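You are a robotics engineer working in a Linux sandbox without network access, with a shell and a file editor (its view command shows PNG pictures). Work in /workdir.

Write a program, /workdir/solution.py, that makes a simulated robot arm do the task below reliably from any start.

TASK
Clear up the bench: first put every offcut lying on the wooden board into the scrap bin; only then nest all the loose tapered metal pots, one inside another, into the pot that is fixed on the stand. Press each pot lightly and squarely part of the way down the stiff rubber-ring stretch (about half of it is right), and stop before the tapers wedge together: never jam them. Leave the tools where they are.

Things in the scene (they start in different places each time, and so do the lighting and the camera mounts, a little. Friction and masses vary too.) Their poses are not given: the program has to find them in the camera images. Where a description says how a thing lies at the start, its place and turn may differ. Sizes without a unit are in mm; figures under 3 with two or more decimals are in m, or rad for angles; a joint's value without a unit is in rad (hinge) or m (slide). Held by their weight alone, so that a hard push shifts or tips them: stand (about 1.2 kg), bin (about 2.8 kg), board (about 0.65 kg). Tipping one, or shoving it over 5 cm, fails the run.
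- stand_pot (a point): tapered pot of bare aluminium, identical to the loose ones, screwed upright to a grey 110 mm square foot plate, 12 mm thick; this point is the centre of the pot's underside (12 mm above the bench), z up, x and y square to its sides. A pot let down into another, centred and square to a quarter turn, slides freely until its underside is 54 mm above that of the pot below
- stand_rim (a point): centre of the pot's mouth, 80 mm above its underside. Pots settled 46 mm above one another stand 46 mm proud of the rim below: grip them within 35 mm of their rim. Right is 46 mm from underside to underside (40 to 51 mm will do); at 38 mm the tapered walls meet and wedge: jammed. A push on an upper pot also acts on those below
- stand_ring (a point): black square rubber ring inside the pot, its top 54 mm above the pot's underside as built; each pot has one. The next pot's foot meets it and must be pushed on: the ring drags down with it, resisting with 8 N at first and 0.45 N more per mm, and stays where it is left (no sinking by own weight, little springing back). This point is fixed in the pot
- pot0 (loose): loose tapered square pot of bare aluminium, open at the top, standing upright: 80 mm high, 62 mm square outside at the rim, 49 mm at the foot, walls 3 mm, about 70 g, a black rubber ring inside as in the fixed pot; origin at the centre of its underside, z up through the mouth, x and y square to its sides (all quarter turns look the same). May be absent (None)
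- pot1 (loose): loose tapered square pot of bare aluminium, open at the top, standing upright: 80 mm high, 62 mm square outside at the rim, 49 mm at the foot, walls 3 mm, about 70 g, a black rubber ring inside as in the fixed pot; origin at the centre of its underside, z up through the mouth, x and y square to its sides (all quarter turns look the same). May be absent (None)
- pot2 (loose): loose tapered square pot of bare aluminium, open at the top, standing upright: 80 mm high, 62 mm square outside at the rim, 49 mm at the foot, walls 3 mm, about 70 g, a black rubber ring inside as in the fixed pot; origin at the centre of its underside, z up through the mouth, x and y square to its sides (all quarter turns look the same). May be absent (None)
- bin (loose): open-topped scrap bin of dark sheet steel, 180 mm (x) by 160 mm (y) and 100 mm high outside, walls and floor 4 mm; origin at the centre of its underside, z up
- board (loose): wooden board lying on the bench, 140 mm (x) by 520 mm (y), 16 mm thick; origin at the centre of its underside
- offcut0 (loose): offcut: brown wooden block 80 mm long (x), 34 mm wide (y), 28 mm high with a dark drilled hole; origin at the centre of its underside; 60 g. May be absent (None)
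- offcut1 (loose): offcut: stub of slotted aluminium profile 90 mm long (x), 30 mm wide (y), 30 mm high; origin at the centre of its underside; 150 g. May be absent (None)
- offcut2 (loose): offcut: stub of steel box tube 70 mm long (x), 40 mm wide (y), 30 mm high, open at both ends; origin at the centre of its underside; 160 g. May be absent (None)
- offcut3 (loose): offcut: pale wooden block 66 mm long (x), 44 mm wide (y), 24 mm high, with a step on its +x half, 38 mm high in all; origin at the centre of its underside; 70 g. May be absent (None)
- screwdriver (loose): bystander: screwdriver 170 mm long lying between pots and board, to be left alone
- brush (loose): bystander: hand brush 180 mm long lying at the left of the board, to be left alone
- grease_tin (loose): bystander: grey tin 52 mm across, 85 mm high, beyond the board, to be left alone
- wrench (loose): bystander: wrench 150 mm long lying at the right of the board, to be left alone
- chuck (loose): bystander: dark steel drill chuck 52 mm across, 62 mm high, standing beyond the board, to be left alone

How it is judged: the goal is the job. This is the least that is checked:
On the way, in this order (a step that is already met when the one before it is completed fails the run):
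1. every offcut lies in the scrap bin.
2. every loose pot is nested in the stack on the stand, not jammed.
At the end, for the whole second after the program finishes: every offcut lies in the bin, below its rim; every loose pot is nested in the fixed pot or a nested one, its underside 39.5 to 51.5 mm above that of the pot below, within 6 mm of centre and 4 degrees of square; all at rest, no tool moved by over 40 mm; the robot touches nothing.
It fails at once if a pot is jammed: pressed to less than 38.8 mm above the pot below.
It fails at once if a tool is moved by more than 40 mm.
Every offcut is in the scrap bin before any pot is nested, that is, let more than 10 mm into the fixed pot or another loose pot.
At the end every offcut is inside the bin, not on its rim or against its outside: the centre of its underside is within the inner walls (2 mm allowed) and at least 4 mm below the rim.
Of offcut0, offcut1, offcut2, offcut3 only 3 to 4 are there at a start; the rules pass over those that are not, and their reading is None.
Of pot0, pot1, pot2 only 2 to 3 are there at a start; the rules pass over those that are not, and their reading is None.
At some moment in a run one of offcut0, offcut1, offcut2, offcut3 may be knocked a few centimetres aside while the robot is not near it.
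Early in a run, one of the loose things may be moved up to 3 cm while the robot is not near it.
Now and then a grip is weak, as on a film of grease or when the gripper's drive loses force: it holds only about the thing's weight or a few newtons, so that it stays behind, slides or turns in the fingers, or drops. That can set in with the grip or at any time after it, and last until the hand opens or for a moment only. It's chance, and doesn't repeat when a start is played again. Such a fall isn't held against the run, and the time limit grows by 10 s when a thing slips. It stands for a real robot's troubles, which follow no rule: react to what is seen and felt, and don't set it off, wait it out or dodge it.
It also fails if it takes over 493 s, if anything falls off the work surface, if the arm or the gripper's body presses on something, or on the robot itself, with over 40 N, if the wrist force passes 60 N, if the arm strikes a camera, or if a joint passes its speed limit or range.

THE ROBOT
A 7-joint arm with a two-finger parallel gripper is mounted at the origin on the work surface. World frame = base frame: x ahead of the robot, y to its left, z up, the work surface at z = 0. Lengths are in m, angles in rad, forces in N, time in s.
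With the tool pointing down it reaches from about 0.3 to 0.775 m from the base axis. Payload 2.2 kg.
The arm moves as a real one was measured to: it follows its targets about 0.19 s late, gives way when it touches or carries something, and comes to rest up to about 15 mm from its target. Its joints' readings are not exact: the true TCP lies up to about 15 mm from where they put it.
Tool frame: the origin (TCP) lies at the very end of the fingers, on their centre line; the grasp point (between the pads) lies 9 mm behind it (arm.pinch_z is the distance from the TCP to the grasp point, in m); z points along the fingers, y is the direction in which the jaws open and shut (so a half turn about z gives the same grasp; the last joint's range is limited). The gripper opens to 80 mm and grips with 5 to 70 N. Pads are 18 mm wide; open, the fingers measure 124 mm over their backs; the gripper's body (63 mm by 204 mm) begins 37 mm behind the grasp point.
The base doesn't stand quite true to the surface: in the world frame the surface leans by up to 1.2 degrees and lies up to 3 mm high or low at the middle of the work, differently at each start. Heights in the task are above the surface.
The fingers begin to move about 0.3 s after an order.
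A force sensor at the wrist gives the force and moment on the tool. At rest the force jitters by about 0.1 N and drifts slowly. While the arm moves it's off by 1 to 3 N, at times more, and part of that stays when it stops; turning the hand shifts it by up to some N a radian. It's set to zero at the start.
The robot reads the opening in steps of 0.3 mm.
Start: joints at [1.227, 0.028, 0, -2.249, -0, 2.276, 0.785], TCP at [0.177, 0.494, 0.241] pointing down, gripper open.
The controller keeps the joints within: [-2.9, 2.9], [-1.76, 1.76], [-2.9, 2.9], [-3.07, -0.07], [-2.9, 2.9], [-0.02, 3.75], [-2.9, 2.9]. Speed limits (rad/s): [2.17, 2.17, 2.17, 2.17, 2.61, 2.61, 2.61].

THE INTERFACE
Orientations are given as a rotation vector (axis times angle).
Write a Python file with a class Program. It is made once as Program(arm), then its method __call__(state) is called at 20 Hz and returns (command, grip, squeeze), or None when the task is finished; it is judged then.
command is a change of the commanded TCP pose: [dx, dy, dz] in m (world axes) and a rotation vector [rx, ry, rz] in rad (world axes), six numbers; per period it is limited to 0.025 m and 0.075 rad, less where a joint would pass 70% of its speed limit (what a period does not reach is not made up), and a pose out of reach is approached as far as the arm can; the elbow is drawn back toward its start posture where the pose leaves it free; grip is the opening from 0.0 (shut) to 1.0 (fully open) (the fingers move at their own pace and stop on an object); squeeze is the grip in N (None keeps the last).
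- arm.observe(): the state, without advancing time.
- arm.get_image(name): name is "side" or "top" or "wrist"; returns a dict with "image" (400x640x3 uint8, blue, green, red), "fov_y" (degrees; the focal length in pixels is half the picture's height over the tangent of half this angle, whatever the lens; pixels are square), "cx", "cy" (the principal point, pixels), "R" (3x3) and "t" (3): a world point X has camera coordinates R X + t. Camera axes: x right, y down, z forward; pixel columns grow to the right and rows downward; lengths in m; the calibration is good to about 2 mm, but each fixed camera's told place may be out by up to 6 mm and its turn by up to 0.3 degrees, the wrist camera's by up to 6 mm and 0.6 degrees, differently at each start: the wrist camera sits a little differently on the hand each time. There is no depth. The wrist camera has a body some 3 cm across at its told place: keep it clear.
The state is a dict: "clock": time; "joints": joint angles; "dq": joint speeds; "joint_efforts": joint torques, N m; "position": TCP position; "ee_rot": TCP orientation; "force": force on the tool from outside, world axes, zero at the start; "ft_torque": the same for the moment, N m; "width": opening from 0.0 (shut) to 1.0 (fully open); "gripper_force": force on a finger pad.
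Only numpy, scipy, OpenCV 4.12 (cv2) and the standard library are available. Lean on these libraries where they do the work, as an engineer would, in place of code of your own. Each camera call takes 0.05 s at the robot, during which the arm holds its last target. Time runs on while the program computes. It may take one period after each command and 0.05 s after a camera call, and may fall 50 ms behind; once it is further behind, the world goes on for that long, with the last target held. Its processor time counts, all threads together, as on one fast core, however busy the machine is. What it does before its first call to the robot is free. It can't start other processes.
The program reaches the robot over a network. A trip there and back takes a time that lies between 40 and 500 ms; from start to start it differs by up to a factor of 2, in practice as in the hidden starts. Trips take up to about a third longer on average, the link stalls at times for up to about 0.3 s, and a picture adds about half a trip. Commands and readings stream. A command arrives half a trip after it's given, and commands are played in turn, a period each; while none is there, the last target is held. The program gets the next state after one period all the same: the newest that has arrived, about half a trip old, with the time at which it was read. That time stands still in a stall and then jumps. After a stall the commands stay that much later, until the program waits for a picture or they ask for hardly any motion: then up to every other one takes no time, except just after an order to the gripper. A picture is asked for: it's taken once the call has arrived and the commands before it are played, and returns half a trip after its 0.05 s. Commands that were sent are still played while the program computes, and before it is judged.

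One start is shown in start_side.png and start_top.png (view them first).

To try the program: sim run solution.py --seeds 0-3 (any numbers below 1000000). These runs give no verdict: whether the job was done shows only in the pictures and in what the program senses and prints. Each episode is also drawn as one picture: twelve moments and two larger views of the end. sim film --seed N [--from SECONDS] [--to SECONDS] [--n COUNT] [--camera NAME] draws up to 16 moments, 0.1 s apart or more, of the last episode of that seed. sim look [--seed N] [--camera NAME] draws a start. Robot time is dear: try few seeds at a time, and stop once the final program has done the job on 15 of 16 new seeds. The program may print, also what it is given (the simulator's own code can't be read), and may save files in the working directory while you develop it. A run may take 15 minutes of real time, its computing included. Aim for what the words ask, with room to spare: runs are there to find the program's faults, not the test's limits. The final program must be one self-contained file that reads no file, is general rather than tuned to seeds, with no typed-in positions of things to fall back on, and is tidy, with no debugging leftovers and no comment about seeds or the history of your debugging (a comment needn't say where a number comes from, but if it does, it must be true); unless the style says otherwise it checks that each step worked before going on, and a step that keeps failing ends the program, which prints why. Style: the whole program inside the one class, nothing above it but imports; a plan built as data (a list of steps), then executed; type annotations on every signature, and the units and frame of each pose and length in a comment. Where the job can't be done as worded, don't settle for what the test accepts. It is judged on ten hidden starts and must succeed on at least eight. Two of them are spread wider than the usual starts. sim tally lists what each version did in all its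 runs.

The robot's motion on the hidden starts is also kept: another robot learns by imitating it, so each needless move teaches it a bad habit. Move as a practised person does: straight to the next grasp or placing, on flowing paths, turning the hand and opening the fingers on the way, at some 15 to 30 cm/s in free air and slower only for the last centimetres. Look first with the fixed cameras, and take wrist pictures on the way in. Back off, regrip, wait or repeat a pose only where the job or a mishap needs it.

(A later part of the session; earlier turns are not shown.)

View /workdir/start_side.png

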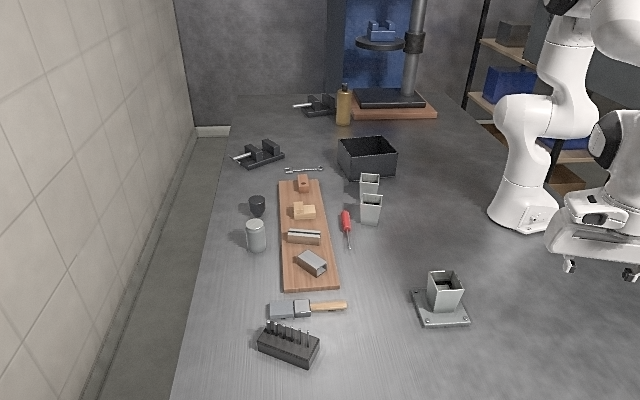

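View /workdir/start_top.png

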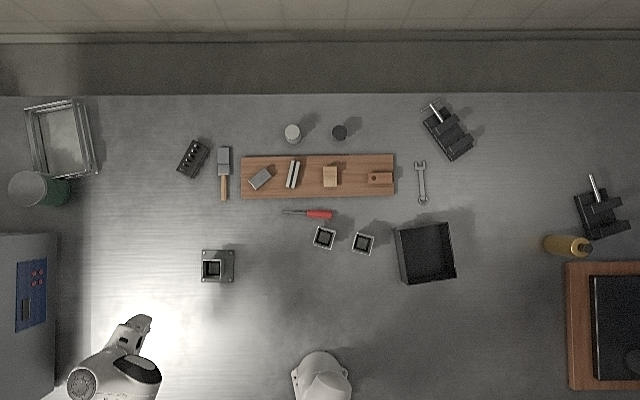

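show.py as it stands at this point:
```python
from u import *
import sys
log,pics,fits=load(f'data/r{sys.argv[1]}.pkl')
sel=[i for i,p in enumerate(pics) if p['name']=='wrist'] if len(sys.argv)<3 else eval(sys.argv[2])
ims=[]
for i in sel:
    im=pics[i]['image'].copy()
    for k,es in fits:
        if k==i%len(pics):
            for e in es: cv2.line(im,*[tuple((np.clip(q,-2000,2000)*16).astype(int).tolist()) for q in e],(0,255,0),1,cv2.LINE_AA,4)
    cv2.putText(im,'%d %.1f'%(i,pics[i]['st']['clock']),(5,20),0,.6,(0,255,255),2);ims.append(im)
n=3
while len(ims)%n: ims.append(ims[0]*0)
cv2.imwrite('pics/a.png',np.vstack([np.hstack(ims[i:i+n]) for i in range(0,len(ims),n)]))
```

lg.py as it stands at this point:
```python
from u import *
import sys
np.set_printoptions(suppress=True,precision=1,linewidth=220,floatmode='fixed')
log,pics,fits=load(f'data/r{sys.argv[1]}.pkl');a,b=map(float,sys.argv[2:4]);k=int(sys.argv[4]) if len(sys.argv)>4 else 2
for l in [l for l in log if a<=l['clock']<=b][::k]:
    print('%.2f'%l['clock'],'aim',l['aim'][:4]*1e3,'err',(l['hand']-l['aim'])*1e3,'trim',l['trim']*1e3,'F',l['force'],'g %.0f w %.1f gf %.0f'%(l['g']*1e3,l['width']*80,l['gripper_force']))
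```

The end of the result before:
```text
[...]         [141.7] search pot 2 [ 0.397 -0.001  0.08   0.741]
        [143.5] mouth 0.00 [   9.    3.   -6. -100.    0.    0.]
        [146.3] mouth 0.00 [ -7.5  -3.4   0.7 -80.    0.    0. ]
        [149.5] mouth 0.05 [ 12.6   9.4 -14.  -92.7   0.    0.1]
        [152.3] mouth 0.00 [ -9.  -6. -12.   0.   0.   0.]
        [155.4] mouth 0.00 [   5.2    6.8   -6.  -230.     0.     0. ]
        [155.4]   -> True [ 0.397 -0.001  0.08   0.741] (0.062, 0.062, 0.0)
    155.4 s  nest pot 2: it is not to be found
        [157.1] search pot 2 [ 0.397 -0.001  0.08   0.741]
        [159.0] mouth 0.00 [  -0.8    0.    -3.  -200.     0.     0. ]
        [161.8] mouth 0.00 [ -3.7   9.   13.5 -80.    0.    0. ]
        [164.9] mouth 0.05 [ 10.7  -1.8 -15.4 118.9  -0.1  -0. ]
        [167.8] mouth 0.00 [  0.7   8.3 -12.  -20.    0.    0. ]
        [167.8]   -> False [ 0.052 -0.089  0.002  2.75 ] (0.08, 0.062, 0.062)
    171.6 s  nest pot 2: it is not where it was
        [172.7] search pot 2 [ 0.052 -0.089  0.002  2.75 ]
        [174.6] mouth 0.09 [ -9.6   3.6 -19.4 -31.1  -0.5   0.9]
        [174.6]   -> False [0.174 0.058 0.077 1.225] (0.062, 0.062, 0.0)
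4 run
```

```bash
cd /workdir && python3 show.py 44 "[i for i,p in enumerate(pics) if 33<p['st']['clock']<57 and p['name']=='wrist'][:9]" && cp pics/a.png pics/b.png && python3 show.py 45 "[i for i,p in enumerate(pics) if 45<p['st']['clock'] and p['name']=='wrist'][:9]" && cp pics/a.png pics/c.png;  python3 show.py 46 "[3]+[i for i,p in enumerate(pics) if 36<p['st']['clock'] and p['name']=='wrist'][:14]"
```

View /workdir/pics/b.png

View /workdir/pics/c.png

View /workdir/pics/a.png

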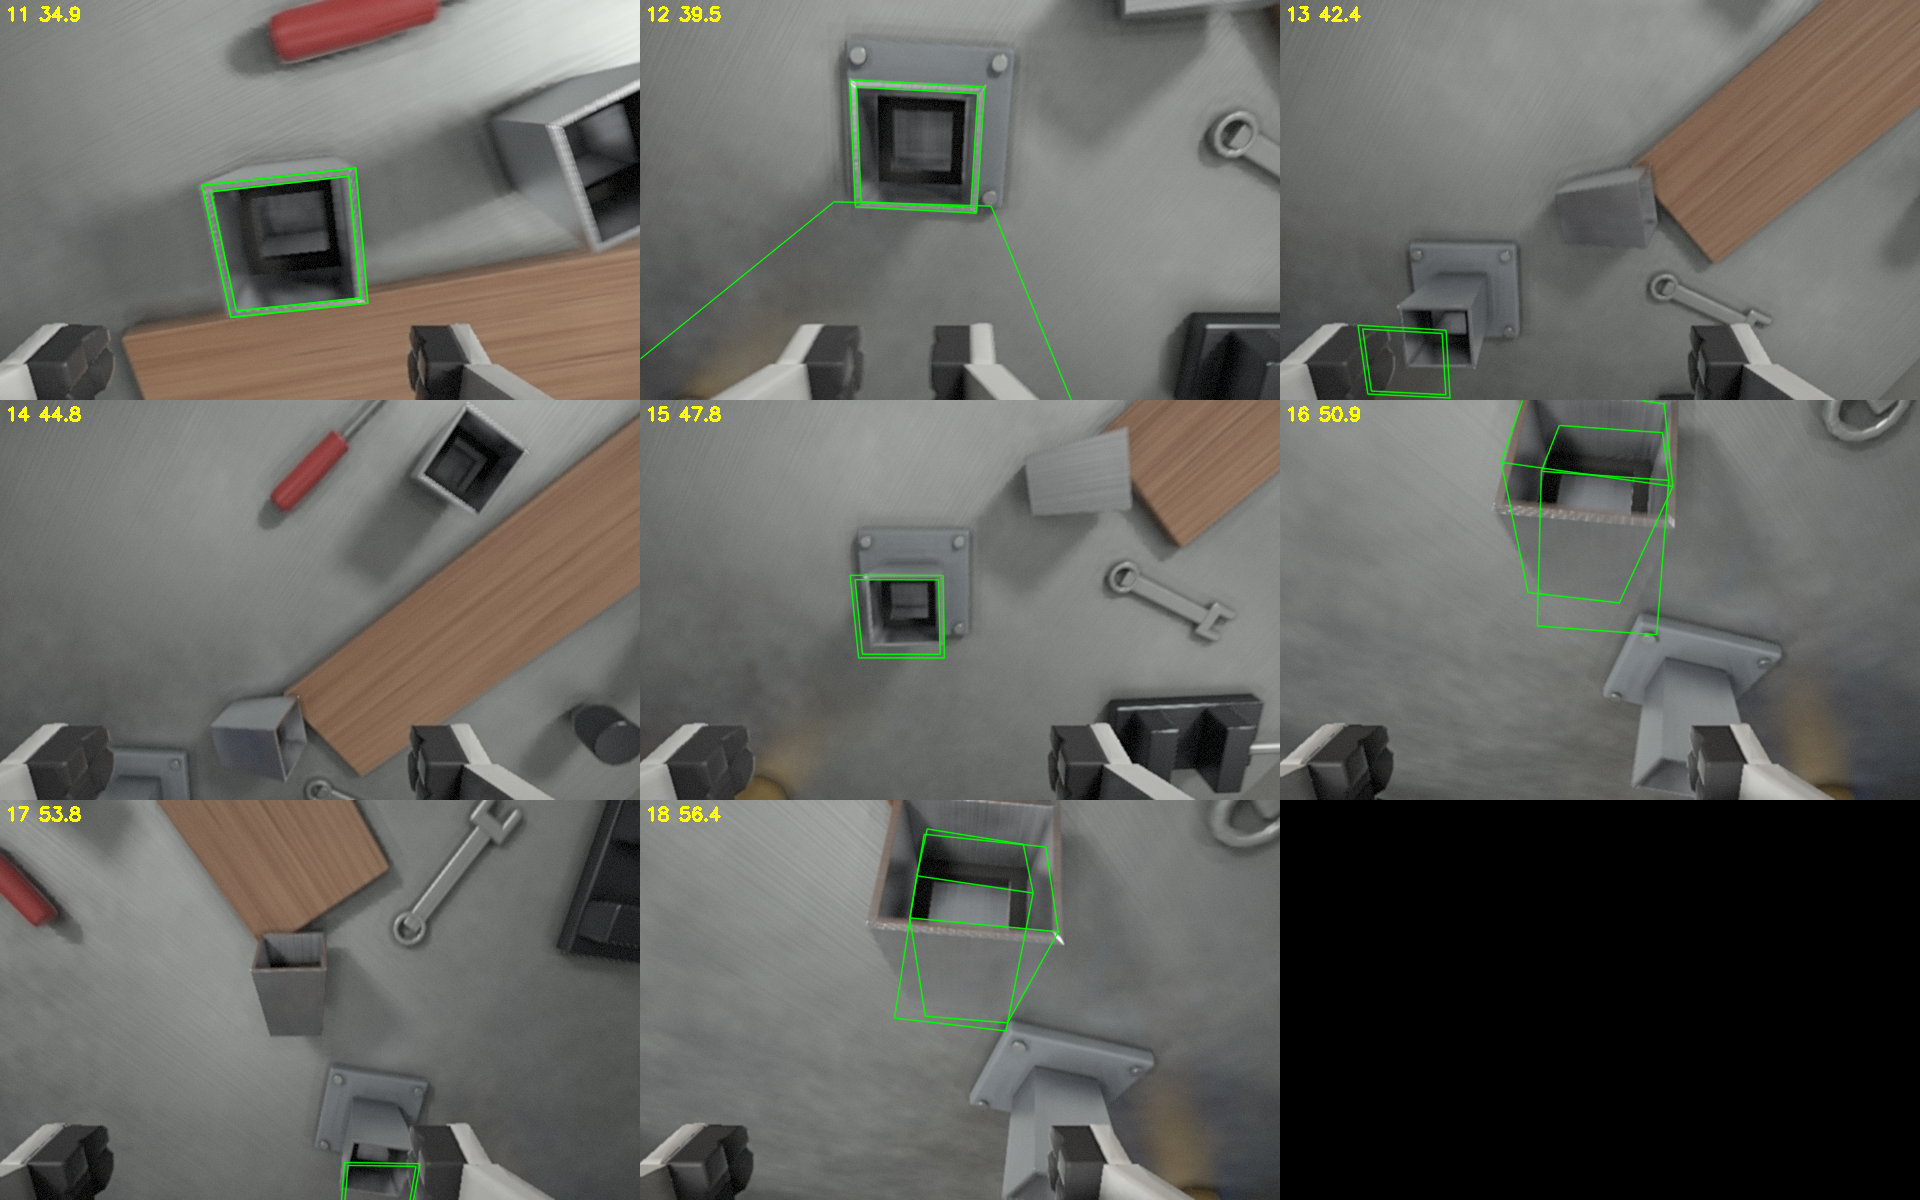

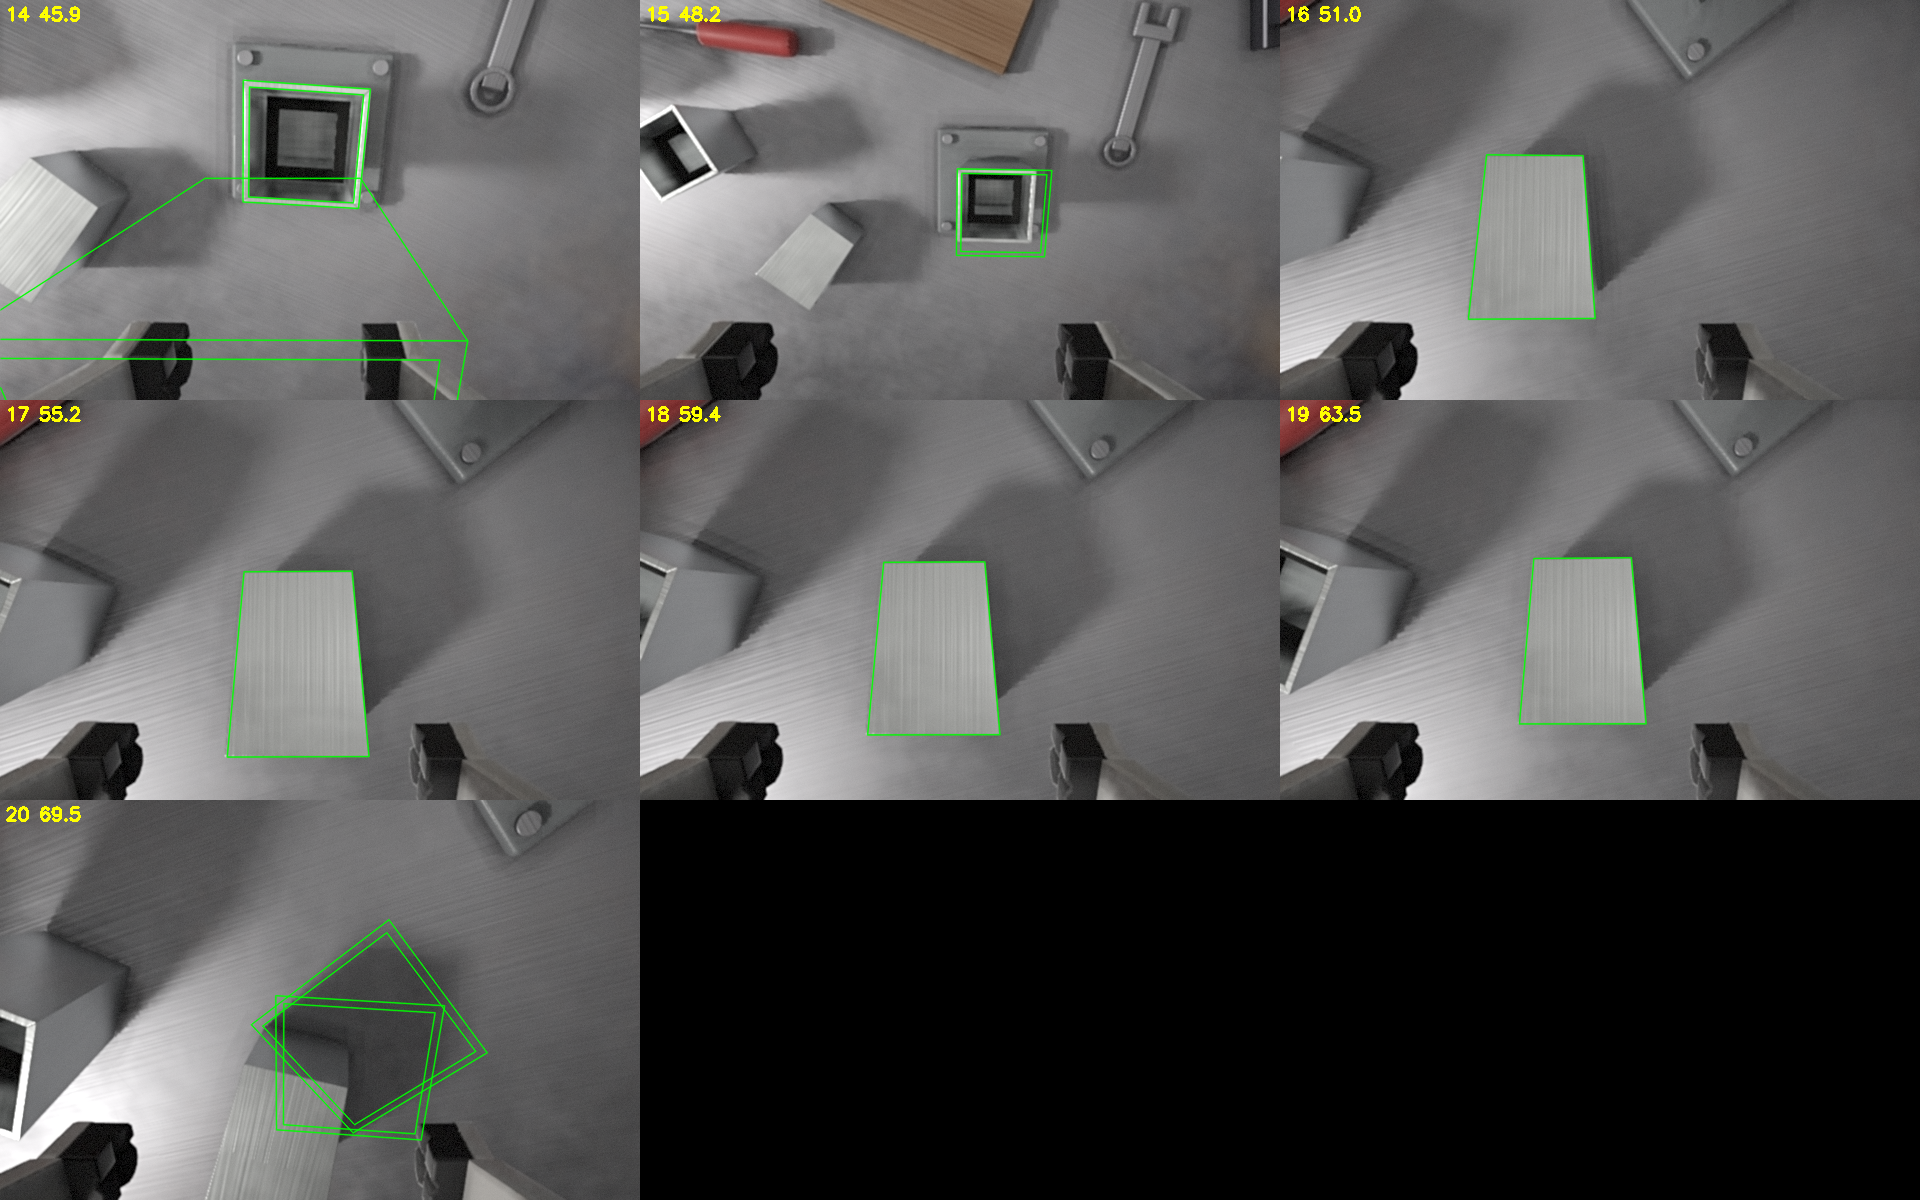

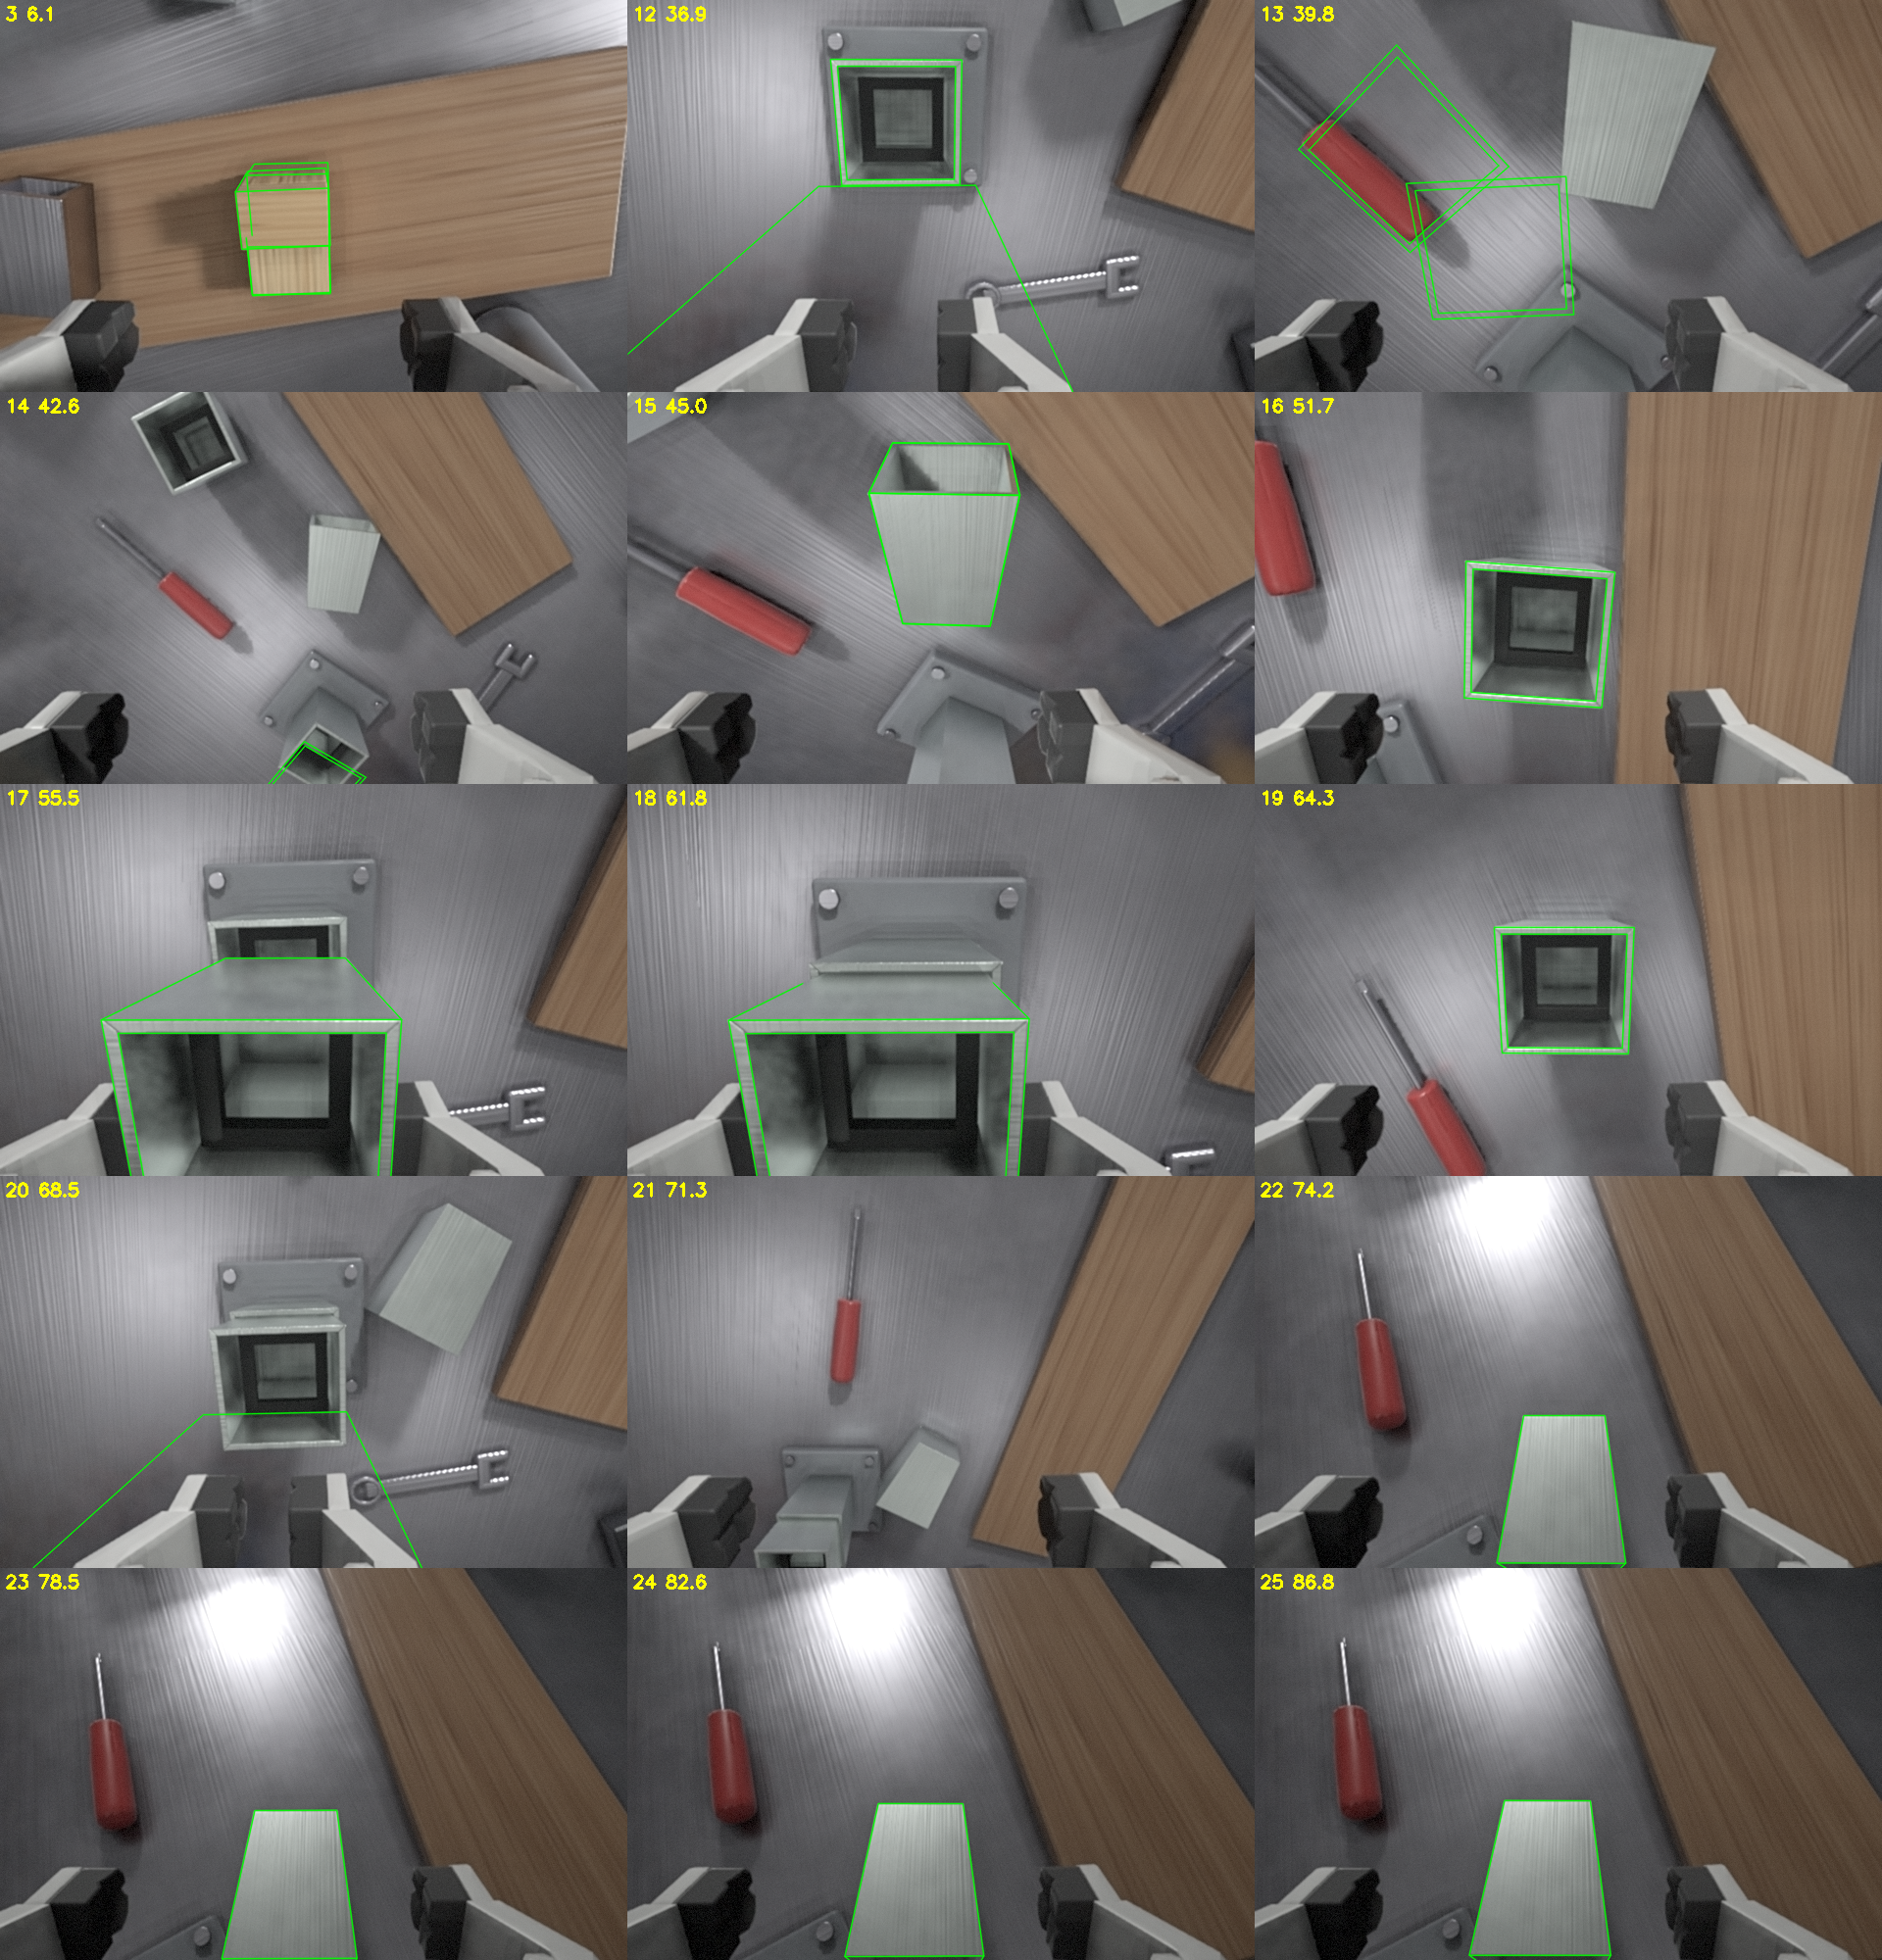

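```bash
cd /workdir && python3 lg.py 45 51 54 3 | cut -c1-190; python3 lg.py 45 63.5 68 4 | cut -c1-190; sim film --seed 47 --from 121 --to 125 --n 4 --camera top; sim film --seed 45 --from 51.5 --to 67.5 --n 16 --camera side
```

```text
51.11 aim [ 345.2 -160.7  130.6 -312.1] err [-5.4 -1.2  3.1  3.7  1.5 21.0] trim [-1.1  0.0 -0.7 -8.1 -2.7  3.6] F [-0.4 -0.4 -0.0] g 80 w 80.0 gf 0
51.27 aim [ 349.5 -154.0  110.7 -292.4] err [ -9.9  -8.4  23.0 -18.5  -4.3  22.4] trim [ 0.3  0.0 -0.7 -9.4 -2.6 -3.1] F [-0.5 -0.4  0.0] g 80 w 80.0 gf 0
51.41 aim [ 352.3 -149.5   84.3 -279.3] err [-12.8 -13.0  49.4 -32.2  -8.1  23.5] trim [ 1.0  0.0 -0.6 -9.3 -2.5 -5.9] F [-0.3 -0.4  0.1] g 80 w 80.0 gf 0
51.56 aim [ 352.8 -148.7   73.2 -277.0] err [-13.1 -13.8  60.5 -36.1  -8.9  22.7] trim [ 1.2  0.0 -0.5 -8.6 -2.3 -6.9] F [-0.4 -0.9 -0.1] g 80 w 80.0 gf 0
51.71 aim [ 353.0 -148.5   64.6 -276.3] err [-11.4 -13.0  67.9 -44.8  -6.4   9.2] trim [ 1.1  0.0 -0.5 -7.3 -2.1 -6.1] F [-0.2 -0.7  0.2] g 80 w 80.0 gf 0
51.87 aim [ 353.0 -148.5   56.0 -276.3] err [-10.1  -8.3  69.7 -42.1   7.8  -0.1] trim [ 1.0  0.0 -0.4 -6.4 -3.4 -5.4] F [-0.6 -0.6 -0.1] g 80 w 80.0 gf 0
52.02 aim [ 353.0 -148.5   47.3 -276.3] err [ -8.5  -5.2  72.2 -39.6  18.6  -1.9] trim [ 0.9  0.0 -0.4 -5.7 -3.0 -4.9] F [-0.3 -0.3  0.0] g 80 w 80.0 gf 0
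52.16 aim [ 353.0 -148.5   40.7 -276.3] err [ -7.2  -4.5  74.5 -37.8  23.3  -2.2] trim [ 0.8  0.0 -0.3 -5.1 -2.7 -4.3] F [-0.3 -0.0  0.3] g 80 w 80.0 gf 0
52.31 aim [ 353.0 -148.5   40.7 -276.3] err [ -6.2  -4.8  70.8 -36.0  23.8  -1.6] trim [ 0.8  0.0 -0.3 -5.1 -2.7 -4.3] F [-0.3 -0.6 -0.0] g 0 w 80.0 gf 0
52.47 aim [ 353.0 -148.5   40.7 -276.3] err [ -6.1  -5.9  67.2 -33.1  21.1  -0.9] trim [ 0.8  0.0 -0.3 -5.1 -2.7 -4.3] F [-0.6 -0.6 -0.0] g 0 w 80.0 gf 0
52.61 aim [ 353.0 -148.5   40.7 -276.3] err [ -5.7  -8.1  64.0 -26.5  17.6   0.6] trim [ 0.8  0.0 -0.3 -5.1 -2.7 -4.3] F [-0.6 -0.4  0.1] g 0 w 80.0 gf 0
52.76 aim [ 353.0 -148.5   45.0 -276.3] err [ -5.1  -8.7  56.7 -25.5  14.7   2.6] trim [  2.9   3.8 -15.0   4.3  -7.9  -4.1] F [-0.4 -1.0  0.2] g 0 w 80.0 gf 0
52.91 aim [ 353.0 -148.5   67.5 -276.3] err [ -3.8  -6.2  33.4 -22.9  15.5   2.4] trim [  3.9   5.3 -15.0  10.4 -11.9  -4.0] F [-0.5 -0.3  0.1] g 0 w 79.2 gf 0
53.06 aim [ 354.0 -148.7  102.4 -276.3] err [ -4.8  -5.7  -1.7 -22.6  -4.3 -67.2] trim [  4.0   5.5 -15.0  12.7 -13.8  -3.9] F [-0.3 -0.6  0.3] g 0 w 66.9 gf 0
53.21 aim [ 356.8 -149.5  120.6 -276.3] err [  -7.9   -5.9  -20.1  -23.3  -57.2 -249.8] trim [  4.3   6.0 -15.0  14.1 -14.2  -4.0] F [-0.4 -0.4  0.2] g 0 w 52.0 gf 0
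53.36 aim [ 357.8 -149.8  123.8 -276.3] err [  -8.2   -4.7  -23.7  -18.2  -77.2 -317.5] trim [  4.3   6.0 -15.0  14.1 -14.2  -4.0] F [-0.3 -1.1 -0.7] g 77 w 37.2 gf 0
53.51 aim [ 357.8 -149.8  123.8 -276.3] err [  -3.8    1.5  -20.2  -11.8  -76.5 -326.5] trim [  4.3   6.0 -15.0  14.1 -14.2  -4.0] F [-0.3  0.3  0.3] g 77 w 22.1 gf 0
53.66 aim [ 357.8 -149.8  123.8 -276.3] err [   0.1    2.5  -15.0   -8.0  -81.4 -336.3] trim [  4.3   6.0 -15.0  14.1 -14.2  -4.0] F [-0.2 -1.3  0.3] g 77 w 7.3 gf 0
53.81 aim [ 357.8 -149.8  123.8 -276.3] err [   1.5    3.7  -13.0  -10.2  -66.8 -323.1] trim [  4.3   6.0 -15.0  14.1 -14.2  -4.0] F [ 0.1 -0.1  0.4] g 77 w 0.5 gf 0
53.97 aim [ 357.8 -149.8  123.8 -276.3] err [   0.8   -1.1  -11.7  -17.8  -65.7 -315.7] trim [  4.3   6.0 -15.0  14.1 -14.2  -4.0] F [-0.3 -1.2 -0.1] g 77 w 1.5 gf 0
63.58 aim [ 352.8 -149.6  132.1 -274.4] err [-2.9  0.8  7.5 -4.8  7.0 27.3] trim [  3.6   0.3   2.3   6.8   2.3 -14.2] F [-0.5 -0.9  0.3] g 80 w 76.9 gf 0
63.77 aim [ 352.7 -149.8   97.5 -274.9] err [-2.8  0.7 42.2 -4.2  6.5 26.0] trim [  4.7   0.3   0.9   7.8   0.4 -26.7] F [-0.7 -0.5 -0.0] g 80 w 76.9 gf 0
63.98 aim [ 352.7 -149.9   74.5 -275.0] err [-2.7  0.8 65.3 -4.1  6.4 25.8] trim [  5.1   0.2   0.0   8.7  -0.1 -30.5] F [-0.5 -0.7  0.3] g 80 w 76.9 gf 0
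64.17 aim [ 352.6 -149.9   62.5 -275.0] err [ -2.7  -1.3  74.0  -1.1 -20.0  16.2] trim [  5.2   0.6  -0.0   8.4   5.9 -28.4] F [-0.3 -0.8  0.6] g 80 w 76.9 gf 0
64.37 aim [ 352.6 -149.9   50.5 -275.0] err [ -4.9  -8.7  70.1  13.6 -61.8  11.9] trim [  4.7   1.0  -0.0   7.2  10.9 -24.3] F [-0.3 -1.2  0.2] g 80 w 80.0 gf 0
64.57 aim [ 352.6 -149.9   40.5 -275.0] err [ -6.9 -10.8  54.7   5.5 -36.4   7.2] trim [  4.1   0.9  -0.0   6.2   9.3 -20.9] F [-0.4 -1.0  0.1] g 80 w 80.0 gf 0
64.77 aim [ 352.6 -149.9   40.5 -275.0] err [-8.2 -4.2 35.2 -5.0 -7.6 14.1] trim [  4.1   0.9  -0.0   6.2   9.3 -20.9] F [-0.6 -0.9 -0.2] g 0 w 80.0 gf 0
64.97 aim [ 352.6 -149.9   40.5 -275.0] err [ -6.9  -1.7  24.6 -11.4  -1.2  14.4] trim [  4.1   0.9  -0.0   6.2   9.3 -20.9] F [-0.2 -0.4 -0.1] g 0 w 80.0 gf 0
65.17 aim [ 352.6 -149.9   44.8 -275.0] err [  -6.8   -0.7   10.5 6272.6    3.1   16.3] trim [  6.9   1.1  -0.6 -40.0   8.6 -26.6] F [-0.5 -0.1 -0.6] g 0 w 80.0 gf 0
65.37 aim [ 352.7 -149.9   79.0 -275.0] err [  -5.8    0.4  -27.5 6275.6    8.3   12.3] trim [  8.9   1.0  -4.8 -40.0   6.1 -31.8] F [-0.5 -0.7 -0.2] g 0 w 75.9 gf 0
65.58 aim [ 355.5 -150.7  116.2 -275.0] err [  -7.6    1.3  -65.2 6279.3  -42.6 -172.4] trim [  8.8   0.7  -8.6 -40.0   3.3 -32.6] F [-0.5 -0.4  0.6] g 0 w 59.8 gf 50
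65.77 aim [ 359.5 -151.8  127.8 -275.0] err [  -9.9    1.7  -75.2 6253.8 -121.5 -443.2] trim [  8.2   0.8  -8.4 -40.0   2.8 -32.4] F [-0.6 -0.8 -1.5] g 0 w 59.8 gf 50
65.97 aim [ 363.7 -153.0  129.9 -275.0] err [  -9.7    2.9  -66.8 6242.2 -182.5 -717.0] trim [  7.0   0.7  -7.2 -37.1   2.3 -27.9] F [-0.6  0.3 -0.5] g 0 w 59.8 gf 50
66.17 aim [ 367.8 -154.2  126.6 -275.0] err [  -6.6   -3.8  -51.4 6248.8 -253.4 -971.2] trim [  6.0   0.6  -6.2 -31.8   2.0 -23.9] F [-0.3 -0.9 -0.3] g 0 w 59.8 gf 50
66.37 aim [ 371.7 -155.3  112.8 -275.0] err [   -6.2     3.4   -32.8   -24.9  -290.4 -1169.3] trim [  5.2   0.5  -5.3 -27.3   1.7 -20.6] F [-0.9 -1.2 -0.0] g 0 w 59.8 gf 50
66.58 aim [ 373.4 -155.7   92.7 -275.0] err [  -11.0    13.3    -8.1   -22.0  -251.5 -1084.6] trim [  4.5   0.4  -4.5 -23.4   1.5 -17.6] F [ 0.4 -0.1 -1.5] g 0 w 59.8 gf 50
66.77 aim [ 373.6 -155.8   81.4 -275.0] err [ -14.2   10.6   15.3  -24.9 -206.5 -871.8] trim [  3.8   0.4  -3.9 -20.1   1.3 -15.1] F [ 0.1 -0.1  0.4] g 0 w 59.8 gf 50
66.97 aim [ 373.6 -155.8   70.2 -275.0] err [ -11.3    7.7   25.2  -25.1 -157.7 -631.2] trim [  3.3   0.3  -3.3 -17.3   1.1 -13.0] F [-0.4 -0.6  0.3] g 0 w 59.8 gf 50
67.17 aim [ 373.6 -155.8   68.7 -275.0] err [  -4.8    5.7   12.6  -28.5 -123.9 -502.7] trim [  3.2   0.3  -3.2 -16.6   1.1 -12.5] F [ 0.2  1.1 21.1] g 80 w 59.8 gf 49
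67.37 aim [ 373.6 -155.8   68.7 -275.0] err [   1.5    3.5   12.3  -29.0 -121.1 -470.4] trim [  3.2   0.3  -3.2 -16.6   1.1 -12.5] F [ 0.1  3.6 28.5] g 80 w 59.8 gf 49
67.57 aim [ 373.6 -155.8   68.7 -275.0] err [   2.8    3.1   11.8  -26.2 -129.3 -457.8] trim [  3.2   0.3  -3.2 -16.6   1.1 -12.5] F [ 0.8  4.2 32.6] g 80 w 59.8 gf 49
67.77 aim [ 373.6 -155.8   68.7 -275.0] err [   3.5    2.6   11.3  -24.3 -133.9 -453.1] trim [  3.2   0.3  -3.2 -16.6   1.1 -12.5] F [ 0.6  2.7 11.4] g 80 w 60.6 gf 5
67.97 aim [ 377.0 -155.2   92.5 -295.7] err [ -8.2  -2.0 -42.0   1.1  16.4   9.5] trim [ 3.2  1.0 10.5  0.0 -4.4 -2.2] F [-0.3 -1.4 -1.2] g 80 w 77.2 gf 0
picture: /workdir/pics/part_0_47.png
picture: /workdir/pics/part_1_45.png
```

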